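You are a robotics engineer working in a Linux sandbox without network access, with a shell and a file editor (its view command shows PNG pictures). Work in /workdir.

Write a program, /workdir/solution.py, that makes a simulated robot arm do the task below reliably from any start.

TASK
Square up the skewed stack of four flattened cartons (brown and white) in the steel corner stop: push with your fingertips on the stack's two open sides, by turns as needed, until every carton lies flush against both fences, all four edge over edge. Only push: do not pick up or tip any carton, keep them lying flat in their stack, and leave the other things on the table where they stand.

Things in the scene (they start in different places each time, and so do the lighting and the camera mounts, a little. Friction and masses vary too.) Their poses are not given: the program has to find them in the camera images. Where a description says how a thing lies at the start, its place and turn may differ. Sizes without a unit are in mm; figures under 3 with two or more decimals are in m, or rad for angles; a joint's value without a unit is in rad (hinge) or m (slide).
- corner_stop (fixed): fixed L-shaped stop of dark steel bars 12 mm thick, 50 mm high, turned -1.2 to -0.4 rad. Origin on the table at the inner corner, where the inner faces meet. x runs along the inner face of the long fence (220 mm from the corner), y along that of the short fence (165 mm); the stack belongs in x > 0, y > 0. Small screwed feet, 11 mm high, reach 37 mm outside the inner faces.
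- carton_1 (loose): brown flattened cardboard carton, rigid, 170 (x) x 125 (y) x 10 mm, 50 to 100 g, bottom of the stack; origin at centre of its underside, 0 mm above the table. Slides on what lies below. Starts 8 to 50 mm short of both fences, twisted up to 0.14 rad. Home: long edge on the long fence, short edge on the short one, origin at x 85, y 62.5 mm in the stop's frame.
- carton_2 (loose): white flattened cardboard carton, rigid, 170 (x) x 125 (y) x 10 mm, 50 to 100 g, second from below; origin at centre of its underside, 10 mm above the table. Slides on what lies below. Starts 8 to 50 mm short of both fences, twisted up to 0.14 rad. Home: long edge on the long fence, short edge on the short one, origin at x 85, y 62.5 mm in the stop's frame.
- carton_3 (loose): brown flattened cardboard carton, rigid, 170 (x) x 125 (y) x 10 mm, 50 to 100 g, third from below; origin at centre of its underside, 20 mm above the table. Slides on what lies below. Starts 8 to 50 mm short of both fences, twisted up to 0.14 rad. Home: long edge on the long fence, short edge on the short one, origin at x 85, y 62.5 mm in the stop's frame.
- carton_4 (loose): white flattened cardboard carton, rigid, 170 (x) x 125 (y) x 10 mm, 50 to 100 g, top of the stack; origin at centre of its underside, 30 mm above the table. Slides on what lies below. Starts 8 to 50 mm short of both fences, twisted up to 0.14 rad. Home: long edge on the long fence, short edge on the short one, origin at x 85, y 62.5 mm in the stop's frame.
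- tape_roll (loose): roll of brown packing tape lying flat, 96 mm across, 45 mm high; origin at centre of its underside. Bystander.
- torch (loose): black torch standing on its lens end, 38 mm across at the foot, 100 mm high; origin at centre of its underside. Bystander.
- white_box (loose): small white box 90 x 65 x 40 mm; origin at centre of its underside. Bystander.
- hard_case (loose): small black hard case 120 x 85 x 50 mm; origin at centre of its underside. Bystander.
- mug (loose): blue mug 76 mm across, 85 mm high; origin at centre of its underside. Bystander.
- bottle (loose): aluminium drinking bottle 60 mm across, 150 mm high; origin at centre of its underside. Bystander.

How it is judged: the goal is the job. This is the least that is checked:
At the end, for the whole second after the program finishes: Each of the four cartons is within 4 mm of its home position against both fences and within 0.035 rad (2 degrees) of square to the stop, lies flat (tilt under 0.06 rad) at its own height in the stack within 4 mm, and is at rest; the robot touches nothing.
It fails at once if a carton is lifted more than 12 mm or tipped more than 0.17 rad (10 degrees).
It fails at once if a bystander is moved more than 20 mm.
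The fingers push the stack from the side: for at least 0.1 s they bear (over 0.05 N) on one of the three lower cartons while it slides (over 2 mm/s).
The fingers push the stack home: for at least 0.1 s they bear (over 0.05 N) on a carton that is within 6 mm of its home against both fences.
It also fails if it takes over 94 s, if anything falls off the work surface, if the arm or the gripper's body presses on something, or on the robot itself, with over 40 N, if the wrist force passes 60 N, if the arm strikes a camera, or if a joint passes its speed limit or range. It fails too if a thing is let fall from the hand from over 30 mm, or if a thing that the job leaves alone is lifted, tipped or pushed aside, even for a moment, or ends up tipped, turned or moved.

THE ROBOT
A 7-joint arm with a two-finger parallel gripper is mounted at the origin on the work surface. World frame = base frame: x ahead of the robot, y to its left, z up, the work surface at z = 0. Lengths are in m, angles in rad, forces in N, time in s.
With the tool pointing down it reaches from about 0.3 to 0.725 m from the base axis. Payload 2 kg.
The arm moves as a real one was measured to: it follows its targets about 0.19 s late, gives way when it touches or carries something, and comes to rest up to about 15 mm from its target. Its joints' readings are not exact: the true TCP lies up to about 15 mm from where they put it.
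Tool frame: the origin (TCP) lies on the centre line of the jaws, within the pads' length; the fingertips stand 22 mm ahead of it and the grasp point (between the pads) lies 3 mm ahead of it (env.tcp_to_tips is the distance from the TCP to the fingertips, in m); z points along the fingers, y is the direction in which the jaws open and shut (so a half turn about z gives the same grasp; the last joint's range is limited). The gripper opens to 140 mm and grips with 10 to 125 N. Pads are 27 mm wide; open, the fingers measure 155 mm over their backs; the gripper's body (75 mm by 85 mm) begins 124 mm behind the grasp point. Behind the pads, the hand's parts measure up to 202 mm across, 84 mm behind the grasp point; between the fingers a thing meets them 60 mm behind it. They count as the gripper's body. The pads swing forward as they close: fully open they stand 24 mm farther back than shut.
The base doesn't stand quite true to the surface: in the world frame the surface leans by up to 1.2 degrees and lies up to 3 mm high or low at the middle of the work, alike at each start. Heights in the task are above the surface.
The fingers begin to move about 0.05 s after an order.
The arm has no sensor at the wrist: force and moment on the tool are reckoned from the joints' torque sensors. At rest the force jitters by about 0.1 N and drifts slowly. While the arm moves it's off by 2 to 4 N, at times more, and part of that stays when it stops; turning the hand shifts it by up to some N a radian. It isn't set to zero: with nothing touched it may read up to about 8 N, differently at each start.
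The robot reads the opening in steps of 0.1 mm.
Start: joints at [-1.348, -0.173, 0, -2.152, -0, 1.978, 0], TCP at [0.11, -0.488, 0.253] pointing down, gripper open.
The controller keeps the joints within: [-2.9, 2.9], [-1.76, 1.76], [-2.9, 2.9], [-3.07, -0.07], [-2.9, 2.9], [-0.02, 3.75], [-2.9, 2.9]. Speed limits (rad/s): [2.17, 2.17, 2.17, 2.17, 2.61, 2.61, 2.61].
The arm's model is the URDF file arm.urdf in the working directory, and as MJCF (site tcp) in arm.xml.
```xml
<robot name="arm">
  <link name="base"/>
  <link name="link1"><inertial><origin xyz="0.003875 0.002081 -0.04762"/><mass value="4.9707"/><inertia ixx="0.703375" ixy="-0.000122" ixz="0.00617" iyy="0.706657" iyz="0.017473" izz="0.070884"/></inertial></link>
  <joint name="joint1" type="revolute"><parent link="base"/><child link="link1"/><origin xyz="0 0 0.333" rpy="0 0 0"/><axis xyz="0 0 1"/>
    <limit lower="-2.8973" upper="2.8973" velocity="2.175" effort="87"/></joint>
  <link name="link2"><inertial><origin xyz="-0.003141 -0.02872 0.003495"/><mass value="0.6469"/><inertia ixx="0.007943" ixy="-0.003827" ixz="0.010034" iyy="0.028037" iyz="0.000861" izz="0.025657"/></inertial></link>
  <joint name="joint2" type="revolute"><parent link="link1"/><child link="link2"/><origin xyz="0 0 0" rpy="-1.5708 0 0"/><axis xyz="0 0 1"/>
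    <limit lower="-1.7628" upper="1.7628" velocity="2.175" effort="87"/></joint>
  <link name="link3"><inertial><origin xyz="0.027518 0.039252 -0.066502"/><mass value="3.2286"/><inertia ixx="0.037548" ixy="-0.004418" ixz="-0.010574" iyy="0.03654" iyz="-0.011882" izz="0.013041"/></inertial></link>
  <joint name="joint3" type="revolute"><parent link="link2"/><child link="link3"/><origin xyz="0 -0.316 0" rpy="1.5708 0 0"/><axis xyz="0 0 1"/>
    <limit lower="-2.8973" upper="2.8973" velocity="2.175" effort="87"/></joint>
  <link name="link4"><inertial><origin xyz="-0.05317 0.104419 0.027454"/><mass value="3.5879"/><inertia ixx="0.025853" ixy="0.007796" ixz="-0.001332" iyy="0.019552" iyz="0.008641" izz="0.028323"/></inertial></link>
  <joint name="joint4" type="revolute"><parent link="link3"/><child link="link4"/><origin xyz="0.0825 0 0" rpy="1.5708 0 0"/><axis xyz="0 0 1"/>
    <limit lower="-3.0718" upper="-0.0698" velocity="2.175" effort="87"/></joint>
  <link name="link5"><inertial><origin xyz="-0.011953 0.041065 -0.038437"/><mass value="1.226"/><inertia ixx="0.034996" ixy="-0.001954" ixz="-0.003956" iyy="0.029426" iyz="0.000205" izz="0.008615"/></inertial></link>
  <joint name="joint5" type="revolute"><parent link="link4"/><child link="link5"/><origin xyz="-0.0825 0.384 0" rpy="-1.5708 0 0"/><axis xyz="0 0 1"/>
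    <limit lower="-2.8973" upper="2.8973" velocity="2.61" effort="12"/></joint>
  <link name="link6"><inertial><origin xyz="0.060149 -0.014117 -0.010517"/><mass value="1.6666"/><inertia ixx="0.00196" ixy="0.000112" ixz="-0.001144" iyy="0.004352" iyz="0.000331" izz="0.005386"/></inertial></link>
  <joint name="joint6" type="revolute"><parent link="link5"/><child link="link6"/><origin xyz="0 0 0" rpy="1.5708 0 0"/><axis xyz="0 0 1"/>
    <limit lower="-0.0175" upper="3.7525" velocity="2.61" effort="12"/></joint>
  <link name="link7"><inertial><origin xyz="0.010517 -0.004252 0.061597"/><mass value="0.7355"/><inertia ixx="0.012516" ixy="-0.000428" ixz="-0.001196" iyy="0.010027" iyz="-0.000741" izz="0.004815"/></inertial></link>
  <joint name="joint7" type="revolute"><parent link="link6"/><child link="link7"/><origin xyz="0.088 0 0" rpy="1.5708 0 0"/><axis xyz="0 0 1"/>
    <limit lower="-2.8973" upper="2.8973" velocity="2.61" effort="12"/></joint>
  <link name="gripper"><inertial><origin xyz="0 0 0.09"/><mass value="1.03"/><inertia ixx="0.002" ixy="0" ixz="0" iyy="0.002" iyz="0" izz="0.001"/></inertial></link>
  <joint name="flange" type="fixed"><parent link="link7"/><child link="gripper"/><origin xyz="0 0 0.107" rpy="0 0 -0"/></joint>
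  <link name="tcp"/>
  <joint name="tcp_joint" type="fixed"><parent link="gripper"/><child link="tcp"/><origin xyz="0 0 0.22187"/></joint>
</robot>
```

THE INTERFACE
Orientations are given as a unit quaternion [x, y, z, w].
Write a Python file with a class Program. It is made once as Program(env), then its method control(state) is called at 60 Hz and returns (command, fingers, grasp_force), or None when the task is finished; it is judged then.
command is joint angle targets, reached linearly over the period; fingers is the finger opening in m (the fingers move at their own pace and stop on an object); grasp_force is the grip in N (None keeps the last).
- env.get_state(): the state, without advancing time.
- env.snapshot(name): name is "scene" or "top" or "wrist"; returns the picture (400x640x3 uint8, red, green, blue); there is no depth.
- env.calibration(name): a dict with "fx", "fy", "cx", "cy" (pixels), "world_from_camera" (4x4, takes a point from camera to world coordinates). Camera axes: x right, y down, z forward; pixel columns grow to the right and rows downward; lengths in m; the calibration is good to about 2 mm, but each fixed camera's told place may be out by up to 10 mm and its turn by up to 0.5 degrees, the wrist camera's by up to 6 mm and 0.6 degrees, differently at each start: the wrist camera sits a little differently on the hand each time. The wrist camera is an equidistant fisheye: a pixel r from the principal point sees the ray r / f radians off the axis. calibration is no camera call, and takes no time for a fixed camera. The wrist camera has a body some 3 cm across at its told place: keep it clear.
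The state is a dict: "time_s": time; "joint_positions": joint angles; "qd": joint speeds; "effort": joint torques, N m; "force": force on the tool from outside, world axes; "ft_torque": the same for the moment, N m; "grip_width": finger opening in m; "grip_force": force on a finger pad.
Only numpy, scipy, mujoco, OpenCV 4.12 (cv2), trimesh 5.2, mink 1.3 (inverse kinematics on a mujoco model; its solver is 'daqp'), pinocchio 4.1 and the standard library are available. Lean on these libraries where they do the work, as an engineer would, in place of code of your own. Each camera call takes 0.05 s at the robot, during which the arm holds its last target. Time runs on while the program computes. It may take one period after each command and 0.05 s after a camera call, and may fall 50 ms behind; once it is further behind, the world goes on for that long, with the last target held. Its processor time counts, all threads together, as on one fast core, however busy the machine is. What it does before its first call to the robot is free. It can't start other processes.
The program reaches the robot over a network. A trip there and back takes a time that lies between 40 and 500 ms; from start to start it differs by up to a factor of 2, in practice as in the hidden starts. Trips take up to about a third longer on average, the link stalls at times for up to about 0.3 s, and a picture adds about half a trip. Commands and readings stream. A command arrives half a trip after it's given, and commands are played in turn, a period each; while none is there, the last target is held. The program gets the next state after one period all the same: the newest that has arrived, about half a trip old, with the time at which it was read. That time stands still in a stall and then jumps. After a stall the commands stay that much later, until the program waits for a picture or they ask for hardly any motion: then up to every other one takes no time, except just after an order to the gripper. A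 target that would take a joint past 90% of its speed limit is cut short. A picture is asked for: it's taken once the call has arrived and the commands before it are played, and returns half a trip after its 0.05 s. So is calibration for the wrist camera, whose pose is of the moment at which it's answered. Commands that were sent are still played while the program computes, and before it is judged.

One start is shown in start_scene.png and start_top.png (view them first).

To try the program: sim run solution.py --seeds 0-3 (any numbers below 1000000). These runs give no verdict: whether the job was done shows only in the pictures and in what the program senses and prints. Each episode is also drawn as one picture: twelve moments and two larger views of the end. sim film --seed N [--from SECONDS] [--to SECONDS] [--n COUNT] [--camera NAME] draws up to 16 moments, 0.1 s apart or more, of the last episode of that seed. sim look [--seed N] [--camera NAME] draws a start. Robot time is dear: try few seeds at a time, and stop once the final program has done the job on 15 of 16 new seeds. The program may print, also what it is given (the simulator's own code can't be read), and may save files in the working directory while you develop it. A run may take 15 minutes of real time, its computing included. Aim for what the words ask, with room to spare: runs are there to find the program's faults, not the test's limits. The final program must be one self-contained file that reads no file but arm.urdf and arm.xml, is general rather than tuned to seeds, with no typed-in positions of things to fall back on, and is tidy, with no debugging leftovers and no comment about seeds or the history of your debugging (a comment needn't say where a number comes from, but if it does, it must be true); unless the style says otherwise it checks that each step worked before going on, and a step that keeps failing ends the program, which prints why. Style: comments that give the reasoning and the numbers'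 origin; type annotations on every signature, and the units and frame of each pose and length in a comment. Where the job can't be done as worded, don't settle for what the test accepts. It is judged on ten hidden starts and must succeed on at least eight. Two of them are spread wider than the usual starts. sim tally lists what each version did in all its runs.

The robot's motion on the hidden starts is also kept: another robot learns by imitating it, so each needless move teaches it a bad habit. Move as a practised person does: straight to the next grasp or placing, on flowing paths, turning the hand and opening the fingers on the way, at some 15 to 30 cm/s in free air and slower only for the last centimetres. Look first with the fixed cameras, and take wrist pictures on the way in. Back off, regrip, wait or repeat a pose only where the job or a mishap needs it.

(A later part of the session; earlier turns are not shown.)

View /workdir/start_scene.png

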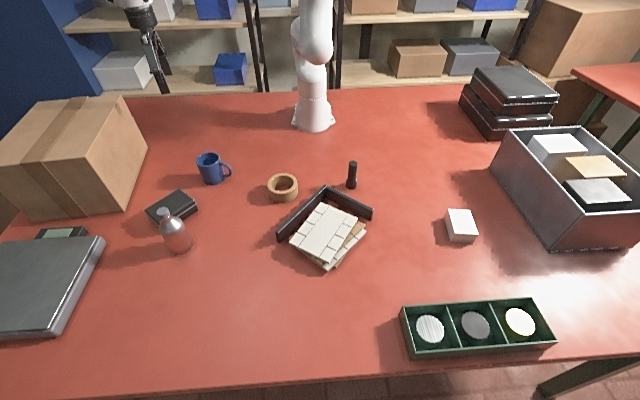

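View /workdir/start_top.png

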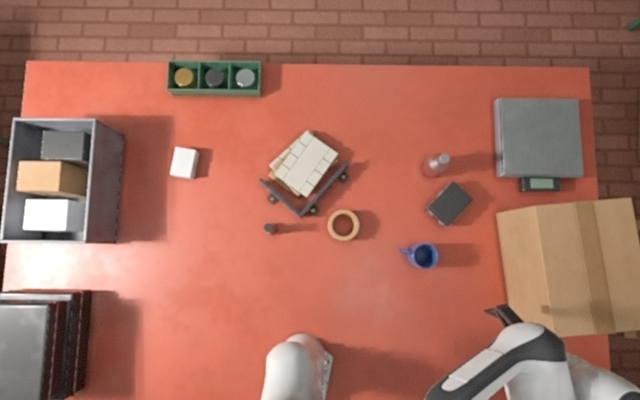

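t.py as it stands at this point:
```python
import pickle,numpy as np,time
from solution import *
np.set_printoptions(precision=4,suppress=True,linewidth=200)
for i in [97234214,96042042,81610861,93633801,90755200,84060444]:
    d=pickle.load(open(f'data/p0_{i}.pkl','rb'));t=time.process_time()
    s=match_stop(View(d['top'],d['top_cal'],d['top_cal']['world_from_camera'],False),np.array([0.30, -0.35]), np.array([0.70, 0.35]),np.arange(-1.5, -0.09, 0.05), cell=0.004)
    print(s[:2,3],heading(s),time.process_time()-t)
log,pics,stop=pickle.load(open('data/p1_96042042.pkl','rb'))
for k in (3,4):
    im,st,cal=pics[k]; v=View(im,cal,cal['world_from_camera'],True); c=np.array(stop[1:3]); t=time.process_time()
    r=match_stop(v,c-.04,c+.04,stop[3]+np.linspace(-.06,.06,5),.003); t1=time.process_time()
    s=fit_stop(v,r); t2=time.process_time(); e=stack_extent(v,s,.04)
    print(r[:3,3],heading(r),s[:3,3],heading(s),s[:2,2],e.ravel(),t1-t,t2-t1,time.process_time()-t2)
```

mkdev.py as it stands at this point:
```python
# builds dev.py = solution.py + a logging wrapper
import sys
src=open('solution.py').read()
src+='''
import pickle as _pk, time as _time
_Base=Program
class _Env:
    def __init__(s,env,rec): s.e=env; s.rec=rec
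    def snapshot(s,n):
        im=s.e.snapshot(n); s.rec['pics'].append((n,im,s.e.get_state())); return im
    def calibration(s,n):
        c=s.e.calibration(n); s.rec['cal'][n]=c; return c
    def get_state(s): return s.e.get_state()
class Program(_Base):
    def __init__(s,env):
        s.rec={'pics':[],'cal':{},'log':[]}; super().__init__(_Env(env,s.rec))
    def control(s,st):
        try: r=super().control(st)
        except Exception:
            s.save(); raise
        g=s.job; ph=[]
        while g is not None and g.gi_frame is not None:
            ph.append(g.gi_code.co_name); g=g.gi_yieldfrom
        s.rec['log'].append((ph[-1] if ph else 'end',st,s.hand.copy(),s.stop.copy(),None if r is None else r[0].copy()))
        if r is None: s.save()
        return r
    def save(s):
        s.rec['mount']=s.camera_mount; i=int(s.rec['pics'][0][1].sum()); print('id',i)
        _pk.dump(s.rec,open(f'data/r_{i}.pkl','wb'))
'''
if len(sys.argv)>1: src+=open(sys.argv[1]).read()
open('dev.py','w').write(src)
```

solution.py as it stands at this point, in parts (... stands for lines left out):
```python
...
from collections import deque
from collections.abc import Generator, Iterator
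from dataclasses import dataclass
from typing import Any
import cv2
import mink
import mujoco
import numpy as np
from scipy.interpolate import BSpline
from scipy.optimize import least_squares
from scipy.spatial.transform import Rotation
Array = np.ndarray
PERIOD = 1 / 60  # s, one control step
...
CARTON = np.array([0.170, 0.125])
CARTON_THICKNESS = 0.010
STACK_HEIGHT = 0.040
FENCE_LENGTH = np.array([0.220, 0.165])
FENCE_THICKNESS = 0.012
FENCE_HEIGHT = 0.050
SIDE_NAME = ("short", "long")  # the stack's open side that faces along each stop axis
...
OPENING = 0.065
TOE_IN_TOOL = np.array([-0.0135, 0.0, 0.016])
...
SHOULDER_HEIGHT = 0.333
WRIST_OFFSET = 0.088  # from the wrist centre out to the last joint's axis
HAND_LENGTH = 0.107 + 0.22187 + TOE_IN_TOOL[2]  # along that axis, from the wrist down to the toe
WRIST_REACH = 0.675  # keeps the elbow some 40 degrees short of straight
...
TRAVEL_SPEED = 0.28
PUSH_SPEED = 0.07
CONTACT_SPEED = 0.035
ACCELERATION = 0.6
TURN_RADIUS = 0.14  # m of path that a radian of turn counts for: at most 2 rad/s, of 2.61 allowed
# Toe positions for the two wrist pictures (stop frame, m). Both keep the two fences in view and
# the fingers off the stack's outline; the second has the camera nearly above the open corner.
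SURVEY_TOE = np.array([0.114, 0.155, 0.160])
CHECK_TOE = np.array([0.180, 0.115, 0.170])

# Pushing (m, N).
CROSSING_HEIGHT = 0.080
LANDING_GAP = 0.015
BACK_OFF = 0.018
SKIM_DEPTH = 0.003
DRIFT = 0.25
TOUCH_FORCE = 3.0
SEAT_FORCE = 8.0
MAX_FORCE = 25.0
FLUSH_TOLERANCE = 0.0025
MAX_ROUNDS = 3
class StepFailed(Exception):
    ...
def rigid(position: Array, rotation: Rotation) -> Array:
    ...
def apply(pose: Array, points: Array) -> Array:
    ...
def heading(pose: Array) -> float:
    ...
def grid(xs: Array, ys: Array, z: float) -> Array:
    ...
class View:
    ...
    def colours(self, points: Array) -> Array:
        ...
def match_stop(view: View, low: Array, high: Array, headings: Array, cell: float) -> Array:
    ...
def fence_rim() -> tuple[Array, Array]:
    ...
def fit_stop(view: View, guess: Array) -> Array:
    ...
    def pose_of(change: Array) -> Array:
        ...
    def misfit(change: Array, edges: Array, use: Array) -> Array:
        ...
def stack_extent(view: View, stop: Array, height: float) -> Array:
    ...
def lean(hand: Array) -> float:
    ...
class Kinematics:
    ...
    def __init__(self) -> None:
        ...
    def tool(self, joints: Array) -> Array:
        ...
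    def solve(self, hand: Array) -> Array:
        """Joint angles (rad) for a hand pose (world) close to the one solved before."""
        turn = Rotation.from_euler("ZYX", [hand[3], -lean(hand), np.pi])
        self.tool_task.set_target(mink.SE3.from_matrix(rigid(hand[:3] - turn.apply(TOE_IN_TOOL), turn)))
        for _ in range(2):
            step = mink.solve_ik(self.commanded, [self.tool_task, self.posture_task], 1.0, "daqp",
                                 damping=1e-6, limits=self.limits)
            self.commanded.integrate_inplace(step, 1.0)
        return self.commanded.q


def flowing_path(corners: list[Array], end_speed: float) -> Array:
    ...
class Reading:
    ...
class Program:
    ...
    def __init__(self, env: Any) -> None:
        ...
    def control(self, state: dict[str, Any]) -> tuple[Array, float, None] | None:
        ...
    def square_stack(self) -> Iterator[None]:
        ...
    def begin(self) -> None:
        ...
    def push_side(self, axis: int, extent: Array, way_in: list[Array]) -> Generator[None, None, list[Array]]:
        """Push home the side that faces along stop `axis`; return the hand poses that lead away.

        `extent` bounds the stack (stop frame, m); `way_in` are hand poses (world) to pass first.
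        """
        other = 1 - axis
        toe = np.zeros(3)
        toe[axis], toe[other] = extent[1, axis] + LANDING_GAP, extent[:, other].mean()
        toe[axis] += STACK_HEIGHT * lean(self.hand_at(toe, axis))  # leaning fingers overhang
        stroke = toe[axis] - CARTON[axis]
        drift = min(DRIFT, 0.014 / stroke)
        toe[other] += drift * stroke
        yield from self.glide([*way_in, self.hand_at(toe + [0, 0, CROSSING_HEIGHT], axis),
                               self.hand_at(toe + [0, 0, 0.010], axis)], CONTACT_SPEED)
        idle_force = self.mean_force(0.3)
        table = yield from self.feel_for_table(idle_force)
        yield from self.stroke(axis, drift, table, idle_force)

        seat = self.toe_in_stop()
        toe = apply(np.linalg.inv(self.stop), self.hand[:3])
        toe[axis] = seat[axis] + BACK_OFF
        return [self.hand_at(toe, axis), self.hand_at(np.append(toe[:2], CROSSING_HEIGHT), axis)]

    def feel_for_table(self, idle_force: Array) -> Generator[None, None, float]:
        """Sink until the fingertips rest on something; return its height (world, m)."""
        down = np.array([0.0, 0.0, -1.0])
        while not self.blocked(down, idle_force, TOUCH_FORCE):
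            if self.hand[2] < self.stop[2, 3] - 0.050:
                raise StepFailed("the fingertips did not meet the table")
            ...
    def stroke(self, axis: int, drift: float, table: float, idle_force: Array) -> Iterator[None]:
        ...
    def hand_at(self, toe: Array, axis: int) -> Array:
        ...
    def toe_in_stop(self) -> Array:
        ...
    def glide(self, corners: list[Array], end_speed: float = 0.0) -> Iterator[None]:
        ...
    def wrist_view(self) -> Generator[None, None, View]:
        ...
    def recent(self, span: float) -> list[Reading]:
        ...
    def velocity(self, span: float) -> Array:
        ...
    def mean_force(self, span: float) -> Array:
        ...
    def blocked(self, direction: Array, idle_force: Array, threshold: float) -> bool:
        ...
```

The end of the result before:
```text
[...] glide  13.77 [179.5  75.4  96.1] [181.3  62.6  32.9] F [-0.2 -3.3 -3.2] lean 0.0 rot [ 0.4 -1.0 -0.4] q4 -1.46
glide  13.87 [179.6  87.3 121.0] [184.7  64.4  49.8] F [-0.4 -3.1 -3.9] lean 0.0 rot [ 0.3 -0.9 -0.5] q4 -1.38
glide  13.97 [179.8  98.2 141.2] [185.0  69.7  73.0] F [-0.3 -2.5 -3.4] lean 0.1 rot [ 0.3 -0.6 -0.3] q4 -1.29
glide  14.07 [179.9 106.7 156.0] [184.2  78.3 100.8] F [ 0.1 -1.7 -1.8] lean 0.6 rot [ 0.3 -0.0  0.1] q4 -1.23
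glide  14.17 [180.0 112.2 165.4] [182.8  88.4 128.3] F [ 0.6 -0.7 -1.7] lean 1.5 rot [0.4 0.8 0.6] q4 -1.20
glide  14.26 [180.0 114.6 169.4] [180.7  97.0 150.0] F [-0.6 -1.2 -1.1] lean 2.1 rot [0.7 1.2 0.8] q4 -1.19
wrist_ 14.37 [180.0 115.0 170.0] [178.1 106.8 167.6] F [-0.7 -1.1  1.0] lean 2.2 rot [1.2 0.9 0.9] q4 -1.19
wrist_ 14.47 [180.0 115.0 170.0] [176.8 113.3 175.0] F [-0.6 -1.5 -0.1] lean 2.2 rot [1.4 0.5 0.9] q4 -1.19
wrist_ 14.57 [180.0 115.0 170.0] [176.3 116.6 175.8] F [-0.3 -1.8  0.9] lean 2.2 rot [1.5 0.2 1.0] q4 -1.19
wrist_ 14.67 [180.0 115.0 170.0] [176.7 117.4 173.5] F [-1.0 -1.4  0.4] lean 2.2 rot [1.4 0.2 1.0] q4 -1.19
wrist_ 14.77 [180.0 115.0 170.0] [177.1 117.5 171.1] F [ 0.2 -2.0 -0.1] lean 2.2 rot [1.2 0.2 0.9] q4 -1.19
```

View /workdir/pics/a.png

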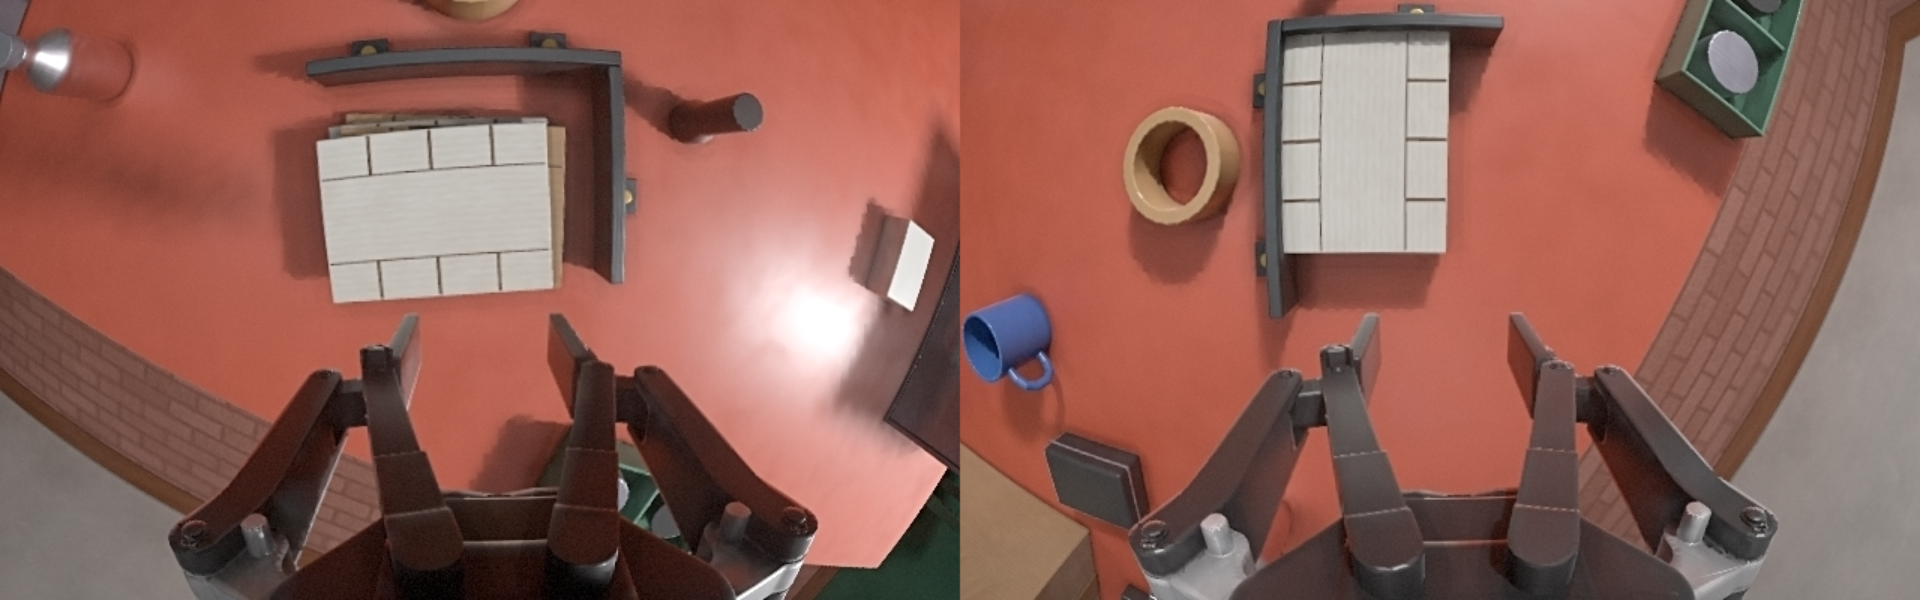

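```bash
cd /workdir; cat > t.py <<'E'
import pickle,numpy as np,cv2
from solution import *
np.set_printoptions(precision=1,suppress=True,linewidth=200)
rows=[]
for i in [97234214,96042042,81610861,93633801,90755200,84060444]:
    d=pickle.load(open(f'data/p0_{i}.pkl','rb')); im=d['wrist']
    rows.append(np.hstack([cv2.resize(im[205:265,a:a+70],None,fx=5,fy=5,interpolation=cv2.INTER_CUBIC) for a in (170,400)]))
cv2.imwrite('pics/a.png',np.vstack([np.hstack(rows[i:i+2]) for i in (0,2,4)])[...,::-1])
r=pickle.load(open('data/r_90755200.pkl','rb')); M=r['mount']; c=r['cal']['wrist']
def pr(P):
    x,y,z=apply(np.linalg.inv(M),np.array(P)); o=np.hypot(x,y); s=np.arctan2(o,z)/o; return np.array([c['fx']*s*x+c['cx'],c['fy']*s*y+c['cy']])
for w,z in((.14,-.002),(.14,.022),(.065,.016),(.065,.022),(.08,.015),(.08,.022)): print(w,z,pr([-.0135,w/2,z]),pr([-.0135,-w/2,z]))
log,pics,stop=pickle.load(open('data/p1_96042042.pkl','rb'))
print(r['pics'][1][2]['grip_width'],pics[1][1]['grip_width'])
cv2.imwrite('pics/b.png',np.vstack([cv2.resize(im[195:275,220:420],None,fx=6,fy=6,interpolation=cv2.INTER_CUBIC) for im in (r['pics'][1][1],pics[1][0])])[...,::-1])
E
python t.py
```

View /workdir/pics/a.png

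View /workdir/pics/b.png

```text
0.14 -0.002 [222.7 217.6] [422.1 217.6]
0.14 0.022 [231.5 208.6] [412.2 208.7]
0.065 0.016 [278.4 211. ] [366.4 211.1]
0.065 0.022 [279.4 208.9] [365.2 209. ]
0.08 0.015 [268.2 211.3] [376.6 211.4]
0.08 0.022 [269.6 208.8] [374.9 208.9]
0.065008 0.079968
```

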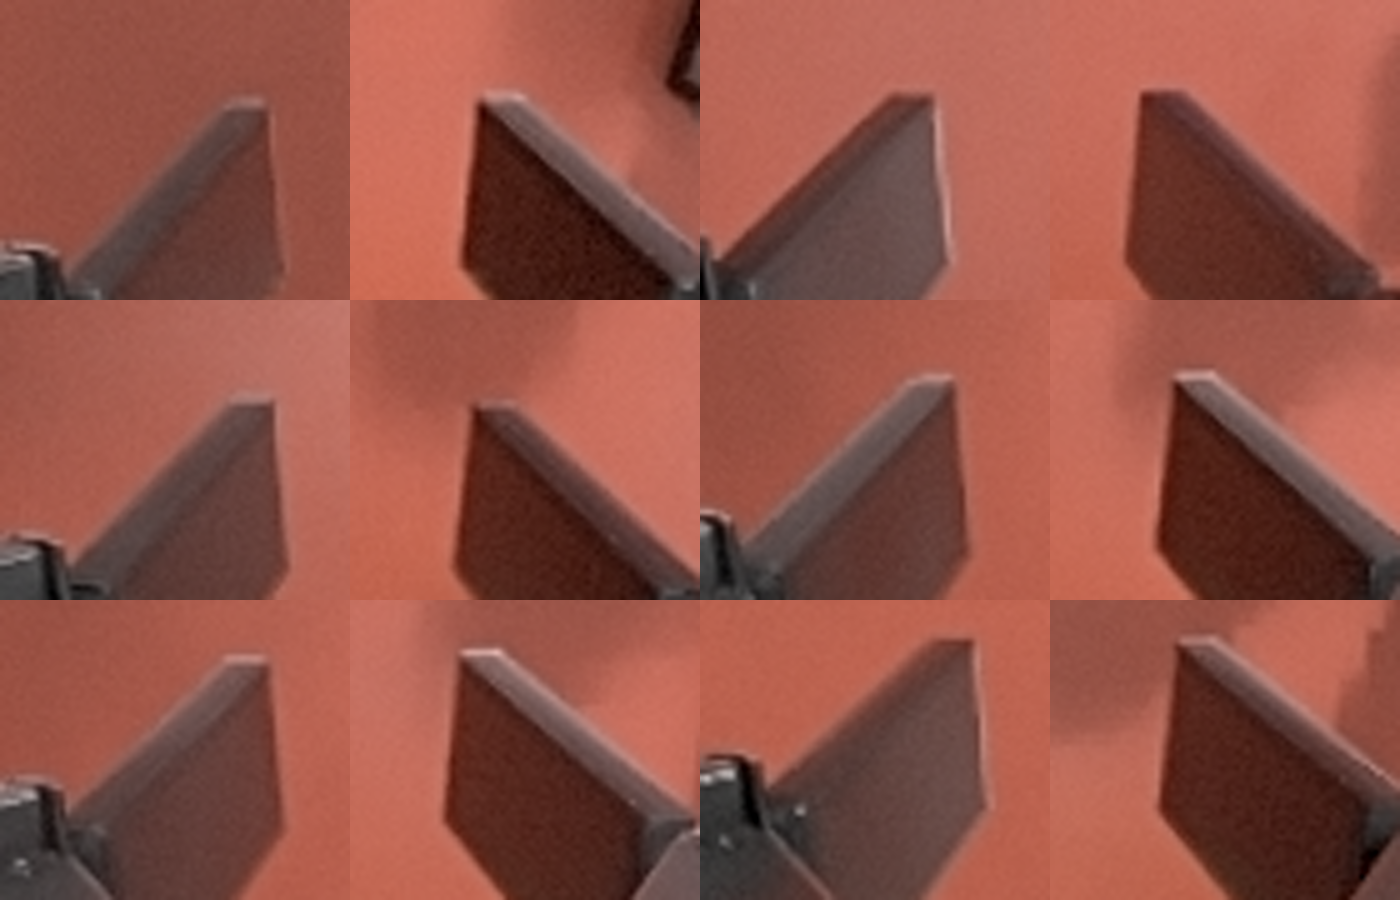

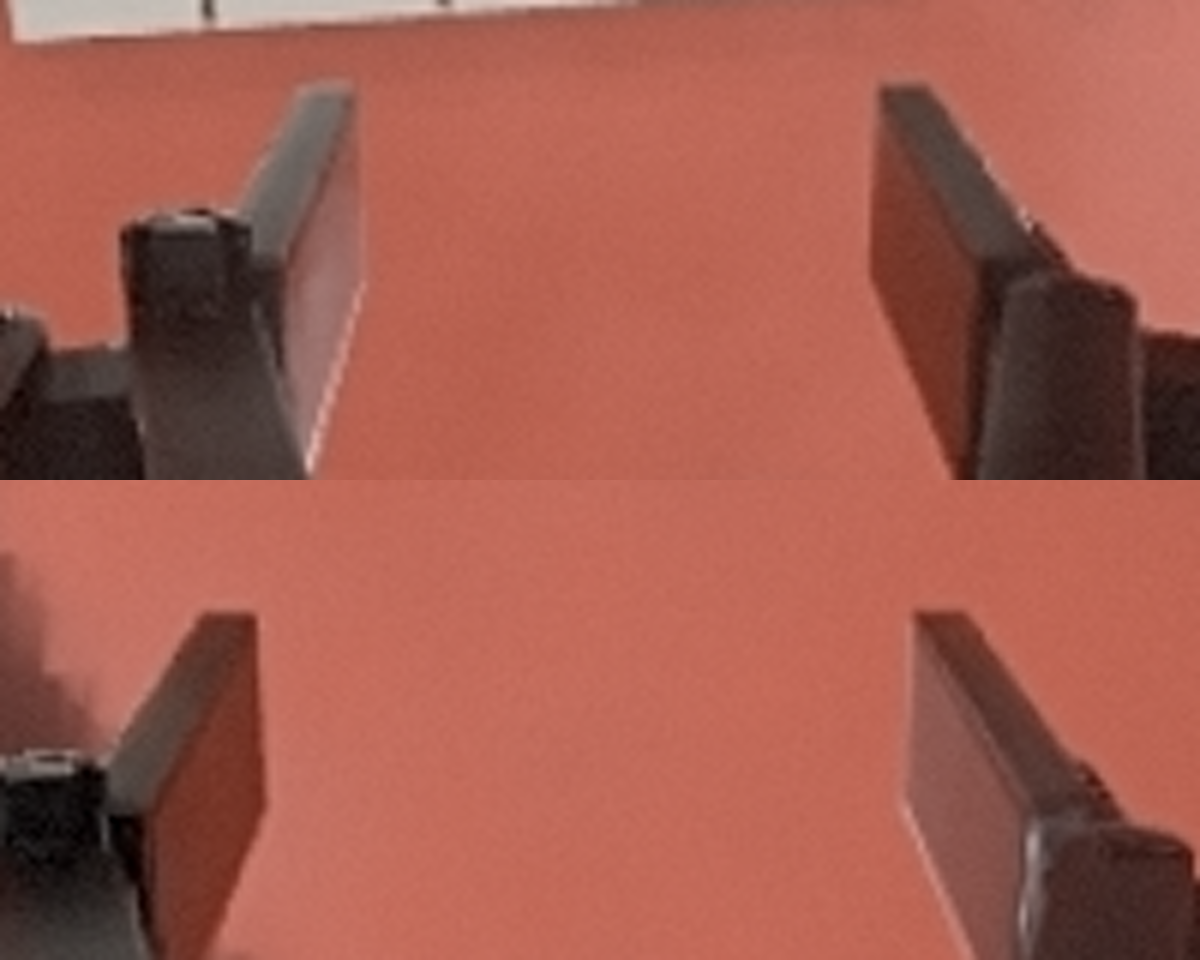

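```bash
cd /workdir; cat > v3.py <<'E'
import pickle,sys,cv2,numpy as np
from solution import *
np.set_printoptions(precision=1,suppress=True,linewidth=200,floatmode='fixed')
K=Kinematics(); out=[]
for id in sys.argv[1:]:
    r=pickle.load(open(f'data/r_{id}.pkl','rb')); S=r['log'][-1][3];I=np.linalg.inv(S); row=[]
    for n,im,st in r['pics'][1:3]:
        T=K.tool(st['joint_positions']); v=View(im,r['cal']['wrist'],T@r['mount'],True)
        s=fit_stop(v,S); d=I@s
        print(id,'t %.2f'%st['time_s'],'toe',apply(I,apply(T,TOE_IN_TOOL))*1e3,'stop',d[:3,3]*1e3,'yaw %.2f'%np.degrees(heading(d)),'normal(world)',np.degrees(s[:2,2]),'far z %.1f'%(1e3*apply(d,np.append(CARTON,0))[2]),stack_extent(v,s,.04).ravel()*1e3)
        g=np.arange(-.03,.25,.0005);h=np.arange(-.03,.2,.0005)
        z=.05
        a=np.nan_to_num(v.colours(apply(s,grid(g,h,z)))).astype(np.uint8)
        P,_=fence_rim()
        for p in P: a[int(round((p[1]+.03)/.0005)),int(round((p[0]+.03)/.0005))]=(0,255,0)
        row.append(a[::-1])
    out.append(np.hstack(row))
cv2.imwrite('pics/a.png',cv2.resize(np.vstack(out)[...,::-1],None,fx=1.6,fy=1.6))
E
python v3.py 90755200
```

View /workdir/pics/a.png

```text
90755200 t 4.43 toe [ 94.3 152.2 166.6] stop [-0.0 -0.0  1.2] yaw -0.01 normal(world) [0.8 0.8] far z -0.1 [ 29.5  31.0 216.5 176.5]
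90755200 t 14.97 toe [177.5 117.9 169.9] stop [-0.8 -2.1 -1.4] yaw -0.03 normal(world) [0.1 0.6] far z -0.7 [  2.0   2.0 170.0 126.5]
```

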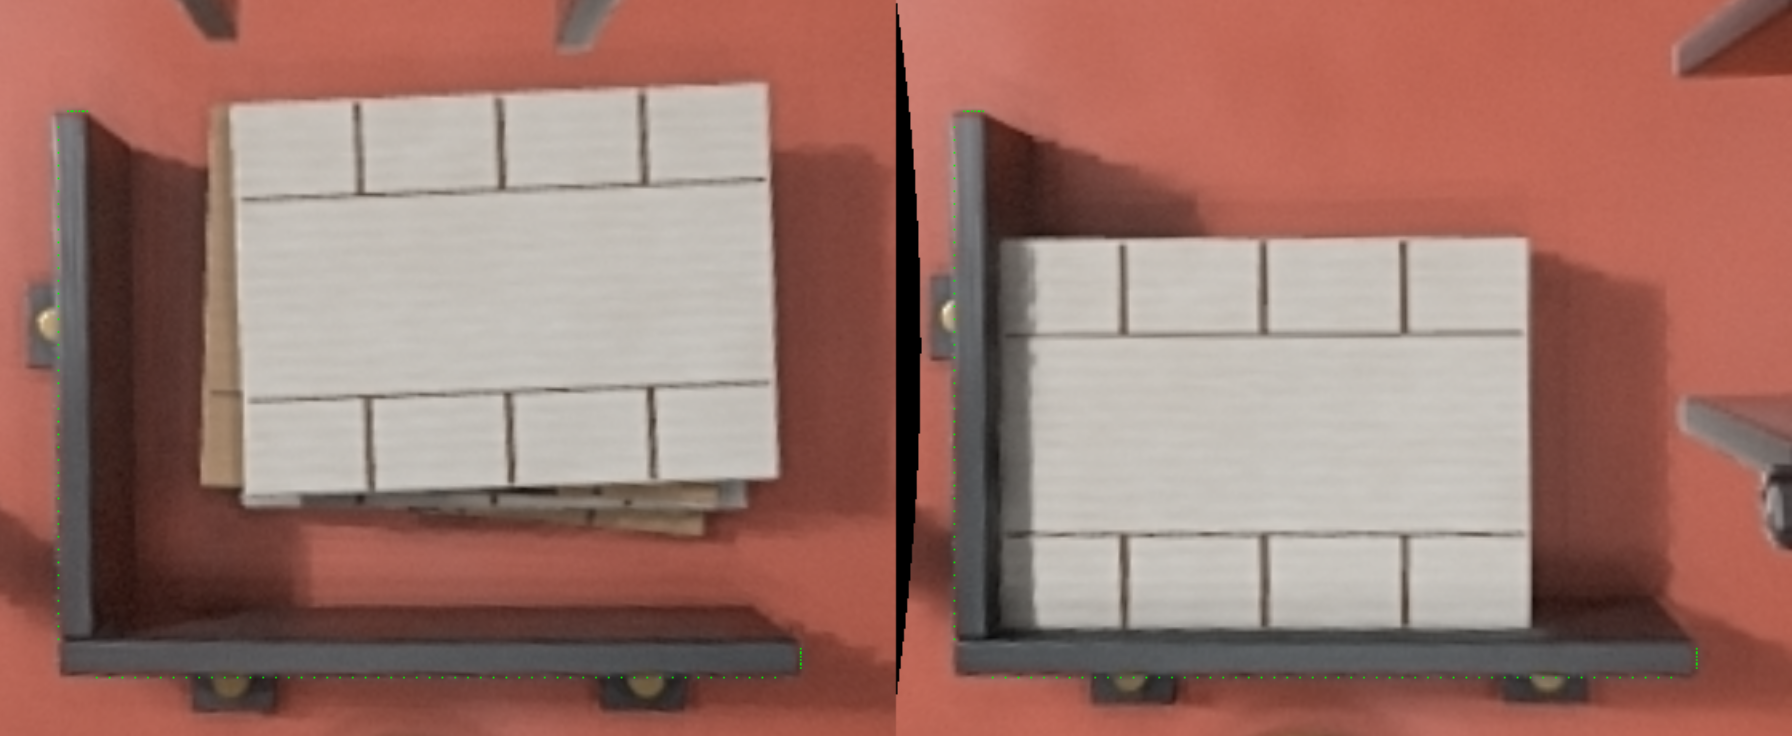

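```bash
cd /workdir; python - <<'E'
s=open('solution.py').read()
s=s.replace("LANDING_GAP = 0.015","LANDING_GAP = 0.022\nFEEL_HEIGHT = 0.022\nTIP_LEAD = 0.025").replace("BACK_OFF = 0.018","BACK_OFF = 0.022")
s=s.replace("toe + [0, 0, 0.010]","toe + [0, 0, FEEL_HEIGHT]").replace("[hand[3], -lean(hand), np.pi]","[hand[3], TIP_LEAD - lean(hand), np.pi]")
s=s.replace("""        toe[axis] = seat[axis] + BACK_OFF
        return [self.hand_at(toe, axis), self""","""        toe[axis] = seat[axis]
        unloaded = self.hand_at(toe, axis)
        toe[axis] += BACK_OFF
        return [unloaded, self.hand_at(toe, axis), self""")
s=s.replace("0.014 / stroke","0.016 / stroke")
open('solution.py','w').write(s)
E
cat > v4.py <<'E'
import pickle,sys,cv2,numpy as np,itertools,glob,os
from solution import *
np.set_printoptions(precision=1,suppress=True,linewidth=220,floatmode='fixed')
K=Kinematics()
for id in sys.argv[1:]:
    r=pickle.load(open(f'data/r_{id}.pkl','rb')); L=r['log']
    S=next(l[3] for l in L if l[0]=='feel_for_table');I=np.linalg.inv(S)
    n,im,st=r['pics'][1]; v=View(im,r['cal']['wrist'],K.tool(st['joint_positions'])@r['mount'],True); e=stack_extent(v,fit_stop(v,S),.01)
    print(id,'stop',S[:3,3]*1e3,'%.2f'%heading(S),'ext',e.ravel()*1e3,'T %.1f'%L[-1][1]['time_s'])
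    TT=[K.tool(l[1]['joint_positions']) for l in L]
    P=np.array([apply(I,apply(T,TOE_IN_TOOL)) for T in TT])*1e3; t=np.array([l[1]['time_s'] for l in L]);F=np.array([l[1]['force']@S[:3,:3] for l in L])
    segs=[(k,[i for i,_ in g]) for k,g in itertools.groupby(enumerate(L),lambda a:a[1][0])]
    for j,(k,ii) in enumerate(segs):
        if k!='stroke': continue
        a,b=ii[0],ii[-1]; ax=int(round((L[a][2][3]-heading(S))/(np.pi/2))); z=P[a,2]
        i45=max(i for i in range(a) if P[i,2]>z+42); it=max(i for i in range(a) if P[i,2]>z+1.5)
        vz=(P[it,2]-P[it-4,2])/max(t[it]-t[it-4],1e-3); f0=F[i45:it-3].mean(0)
        ic=next((i for i in ii if P[i,ax]<e[1,ax]*1e3),b); lat=P[ic:b+1,1-ax]
        ir=next(i for i in range(b,len(P)) if P[i,2]>P[b,2]+4)
        tilt=np.degrees((TT[b+6][:3,2]@S[:3,:3])[ax])
        print('  ax',ax,'gap@42 %.1f'%(P[i45,ax]-e[1,ax]*1e3),'land',P[a],'vz %.0f'%vz,'seat',P[b],'zmax %.1f'%(P[a:b,2].max()-z),'lat %.1f away %.1f'%(lat[-1]-lat[0],(lat-np.minimum.accumulate(lat)).max()),'F',F[b]-f0,'tilt %.1f'%tilt,'clear@4 %.1f'%(P[ir,ax]-P[b,ax]),'lean %.1f'%np.degrees(lean(L[a][2])))
E
python mkdev.py; sim run dev.py --seeds 0,1,2,5 | tee out.txt; python v4.py $(grep -oP 'id \K\d+' out.txt); python v3.py $(grep -oP 'id \K\d+' out.txt)
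```

View /workdir/pics/a.png

```text
seed 0: ran (18.07 s, 0.1 s of it while the program computed)
  peaks (forces smoothed over 0.04 s; joint_speed as a share of its limit): {'wrist_N': 10.74, 'joint_speed': 0.56}
  printed:
    Stack squared: its outline is off by +1.0 mm (long side), +0.5 mm (short side).
    id 97234214
seed 1: ran (18.12 s, 0.12 s of it while the program computed)
  peaks (forces smoothed over 0.04 s; joint_speed as a share of its limit): {'wrist_N': 11.12, 'joint_speed': 0.56}
  printed:
    Stack squared: its outline is off by +1.5 mm (long side), +1.5 mm (short side).
    id 96042042
seed 2: ran (18.71 s, 0.06 s of it while the program computed)
  peaks (forces smoothed over 0.04 s; joint_speed as a share of its limit): {'wrist_N': 11.49, 'joint_speed': 0.53}
  printed:
    Stack squared: its outline is off by +1.0 mm (long side), +1.0 mm (short side).
    id 81610861
seed 5: ran (31.47 s, 0.08 s of it while the program computed)
  peaks (forces smoothed over 0.04 s; joint_speed as a share of its limit): {'wrist_N': 12.69, 'joint_speed': 0.57}
  printed:
    The stack still sticks out by +3.0 mm (long side), +1.5 mm (short side).
    The stack still sticks out by +2.5 mm (long side), +1.5 mm (short side).
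    The stack still sticks out by +3.0 mm (long side), +2.0 mm (short side).
    Stopped: the stack is not square after 3 rounds of pushing.
    id 84060444
seed 0 drawn, picture: /workdir/pics/film_13_0.png
seed 1 drawn, picture: /workdir/pics/film_13_1.png
seed 2 drawn, picture: /workdir/pics/film_13_2.png
seed 5 drawn, picture: /workdir/pics/film_13_5.png
4 run
97234214 stop [ 522.9 -139.3    0.1] -1.18 ext [ 23.5  13.0 224.0 186.5] T 16.5
  ax 1 gap@42 13.6 land [138.3 205.3   2.7] vz -40 seat [123.6 124.2   2.9] zmax 0.4 lat -12.4 away 0.3 F [0.2 9.4 0.1] tilt 1.1 clear@4 18.0 lean 8.7
  ax 0 gap@42 14.2 land [240.4  76.5   1.6] vz -38 seat [161.5  65.9   2.1] zmax 0.5 lat -7.2 away 0.6 F [8.0 0.4 1.0] tilt 0.7 clear@4 17.4 lean 3.3
96042042 stop [525.9  72.0   4.8] -0.43 ext [ 13.5  20.5 209.5 173.0] T 16.6
  ax 1 gap@42 15.6 land [121.6 193.4   2.4] vz -40 seat [114.2 124.9   1.2] zmax 0.1 lat -10.9 away 0.1 F [0.4 8.8 0.2] tilt 0.2 clear@4 17.3 lean 0.6
  ax 0 gap@42 14.1 land [226.8  76.7   0.2] vz -38 seat [158.4  63.0   0.0] zmax 0.1 lat -6.0 away 1.4 F [ 7.5  2.1 -1.2] tilt 1.4 clear@4 14.3 lean 3.9
81610861 stop [510.4  56.7   1.4] -1.13 ext [ 19.0  27.5 227.5 179.0] T 17.1
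  ax 1 gap@42 10.5 land [135.3 196.6   4.1] vz -40 seat [120.0 122.6   3.5] zmax 0.2 lat -12.5 away 0.1 F [ 0.5  8.1 -0.6] tilt 0.7 clear@4 15.1 lean 0.8
  ax 0 gap@42 25.4 land [253.3  74.4   2.2] vz -38 seat [163.0  67.8   2.3] zmax 0.2 lat -8.8 away 0.3 F [7.4 0.1 1.1] tilt 0.2 clear@4 21.1 lean 0.0
84060444 stop [522.2  21.6  -1.1] -0.97 ext [ 15.5  19.0 217.0 186.5] T 29.9
  ax 1 gap@42 11.2 land [131.4 203.7   5.9] vz -40 seat [115.0 131.6   5.7] zmax 0.3 lat -12.3 away 0.0 F [-0.5  8.6  0.7] tilt 0.7 clear@4 18.2 lean 3.8
  ax 0 gap@42 19.5 land [239.2  70.8   4.8] vz -36 seat [163.8  65.6   4.8] zmax 0.2 lat -8.2 away 0.5 F [ 8.9  0.7 -0.9] tilt 0.7 clear@4 19.0 lean 0.1
  ax 1 gap@42 -30.1 land [ 88.2 156.9   7.0] vz -30 seat [ 85.1 131.4   5.8] zmax 0.2 lat -3.1 away 0.3 F [ 1.0  9.0 -0.1] tilt 1.1 clear@4 11.2 lean 0.0
  ax 1 gap@42 -30.1 land [ 88.2 157.0   7.0] vz -32 seat [ 84.8 131.6   5.8] zmax 0.2 lat -3.4 away 0.1 F [ 0.3  9.1 -1.3] tilt 0.9 clear@4 11.0 lean 0.0
97234214 t 4.03 toe [ 95.9 166.6 160.6] stop [-0.1 -0.1 -0.7] yaw 0.01 normal(world) [0.9 1.7] far z -0.2 [ 30.5  19.5 214.5 179.0]
97234214 t 16.69 toe [179.0 121.9 170.4] stop [ 3.6 -6.9 -0.8] yaw -0.01 normal(world) [1.1 1.4] far z -1.6 [  2.0   2.0 170.5 126.0]
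96042042 t 4.71 toe [ 84.1 173.5 155.4] stop [ 0.0 -0.1 -1.0] yaw 0.01 normal(world) [-0.4  0.5] far z -0.1 [ 20.0  28.0 200.0 168.0]
96042042 t 16.72 toe [183.0 122.0 169.8] stop [ -2.7 -11.1  -3.8] yaw -0.29 normal(world) [-0.2  0.2] far z -3.2 [  2.0   2.0 171.5 127.0]
81610861 t 4.51 toe [101.7 165.7 159.0] stop [-0.0 -0.0 -2.8] yaw -0.02 normal(world) [-0.4  0.7] far z -0.2 [ 27.0  34.0 218.0 172.5]
81610861 t 17.31 toe [184.4 114.2 169.4] stop [ 6.5 -5.2 -6.9] yaw 0.06 normal(world) [-0.8  1.3] far z -1.9 [  2.0   2.0 171.0 126.5]
84060444 t 4.61 toe [100.0 163.2 164.9] stop [ 3.7 -3.0  2.4] yaw 0.07 normal(world) [-0.2  0.3] far z 3.3 [ 22.5  26.0 208.0 179.5]
84060444 t 17.10 toe [186.9 111.6 172.9] stop [ 1.0 -1.3 -1.2] yaw 0.36 normal(world) [0.4 1.5] far z -0.7 [  2.0   2.0 171.5 127.5]
```

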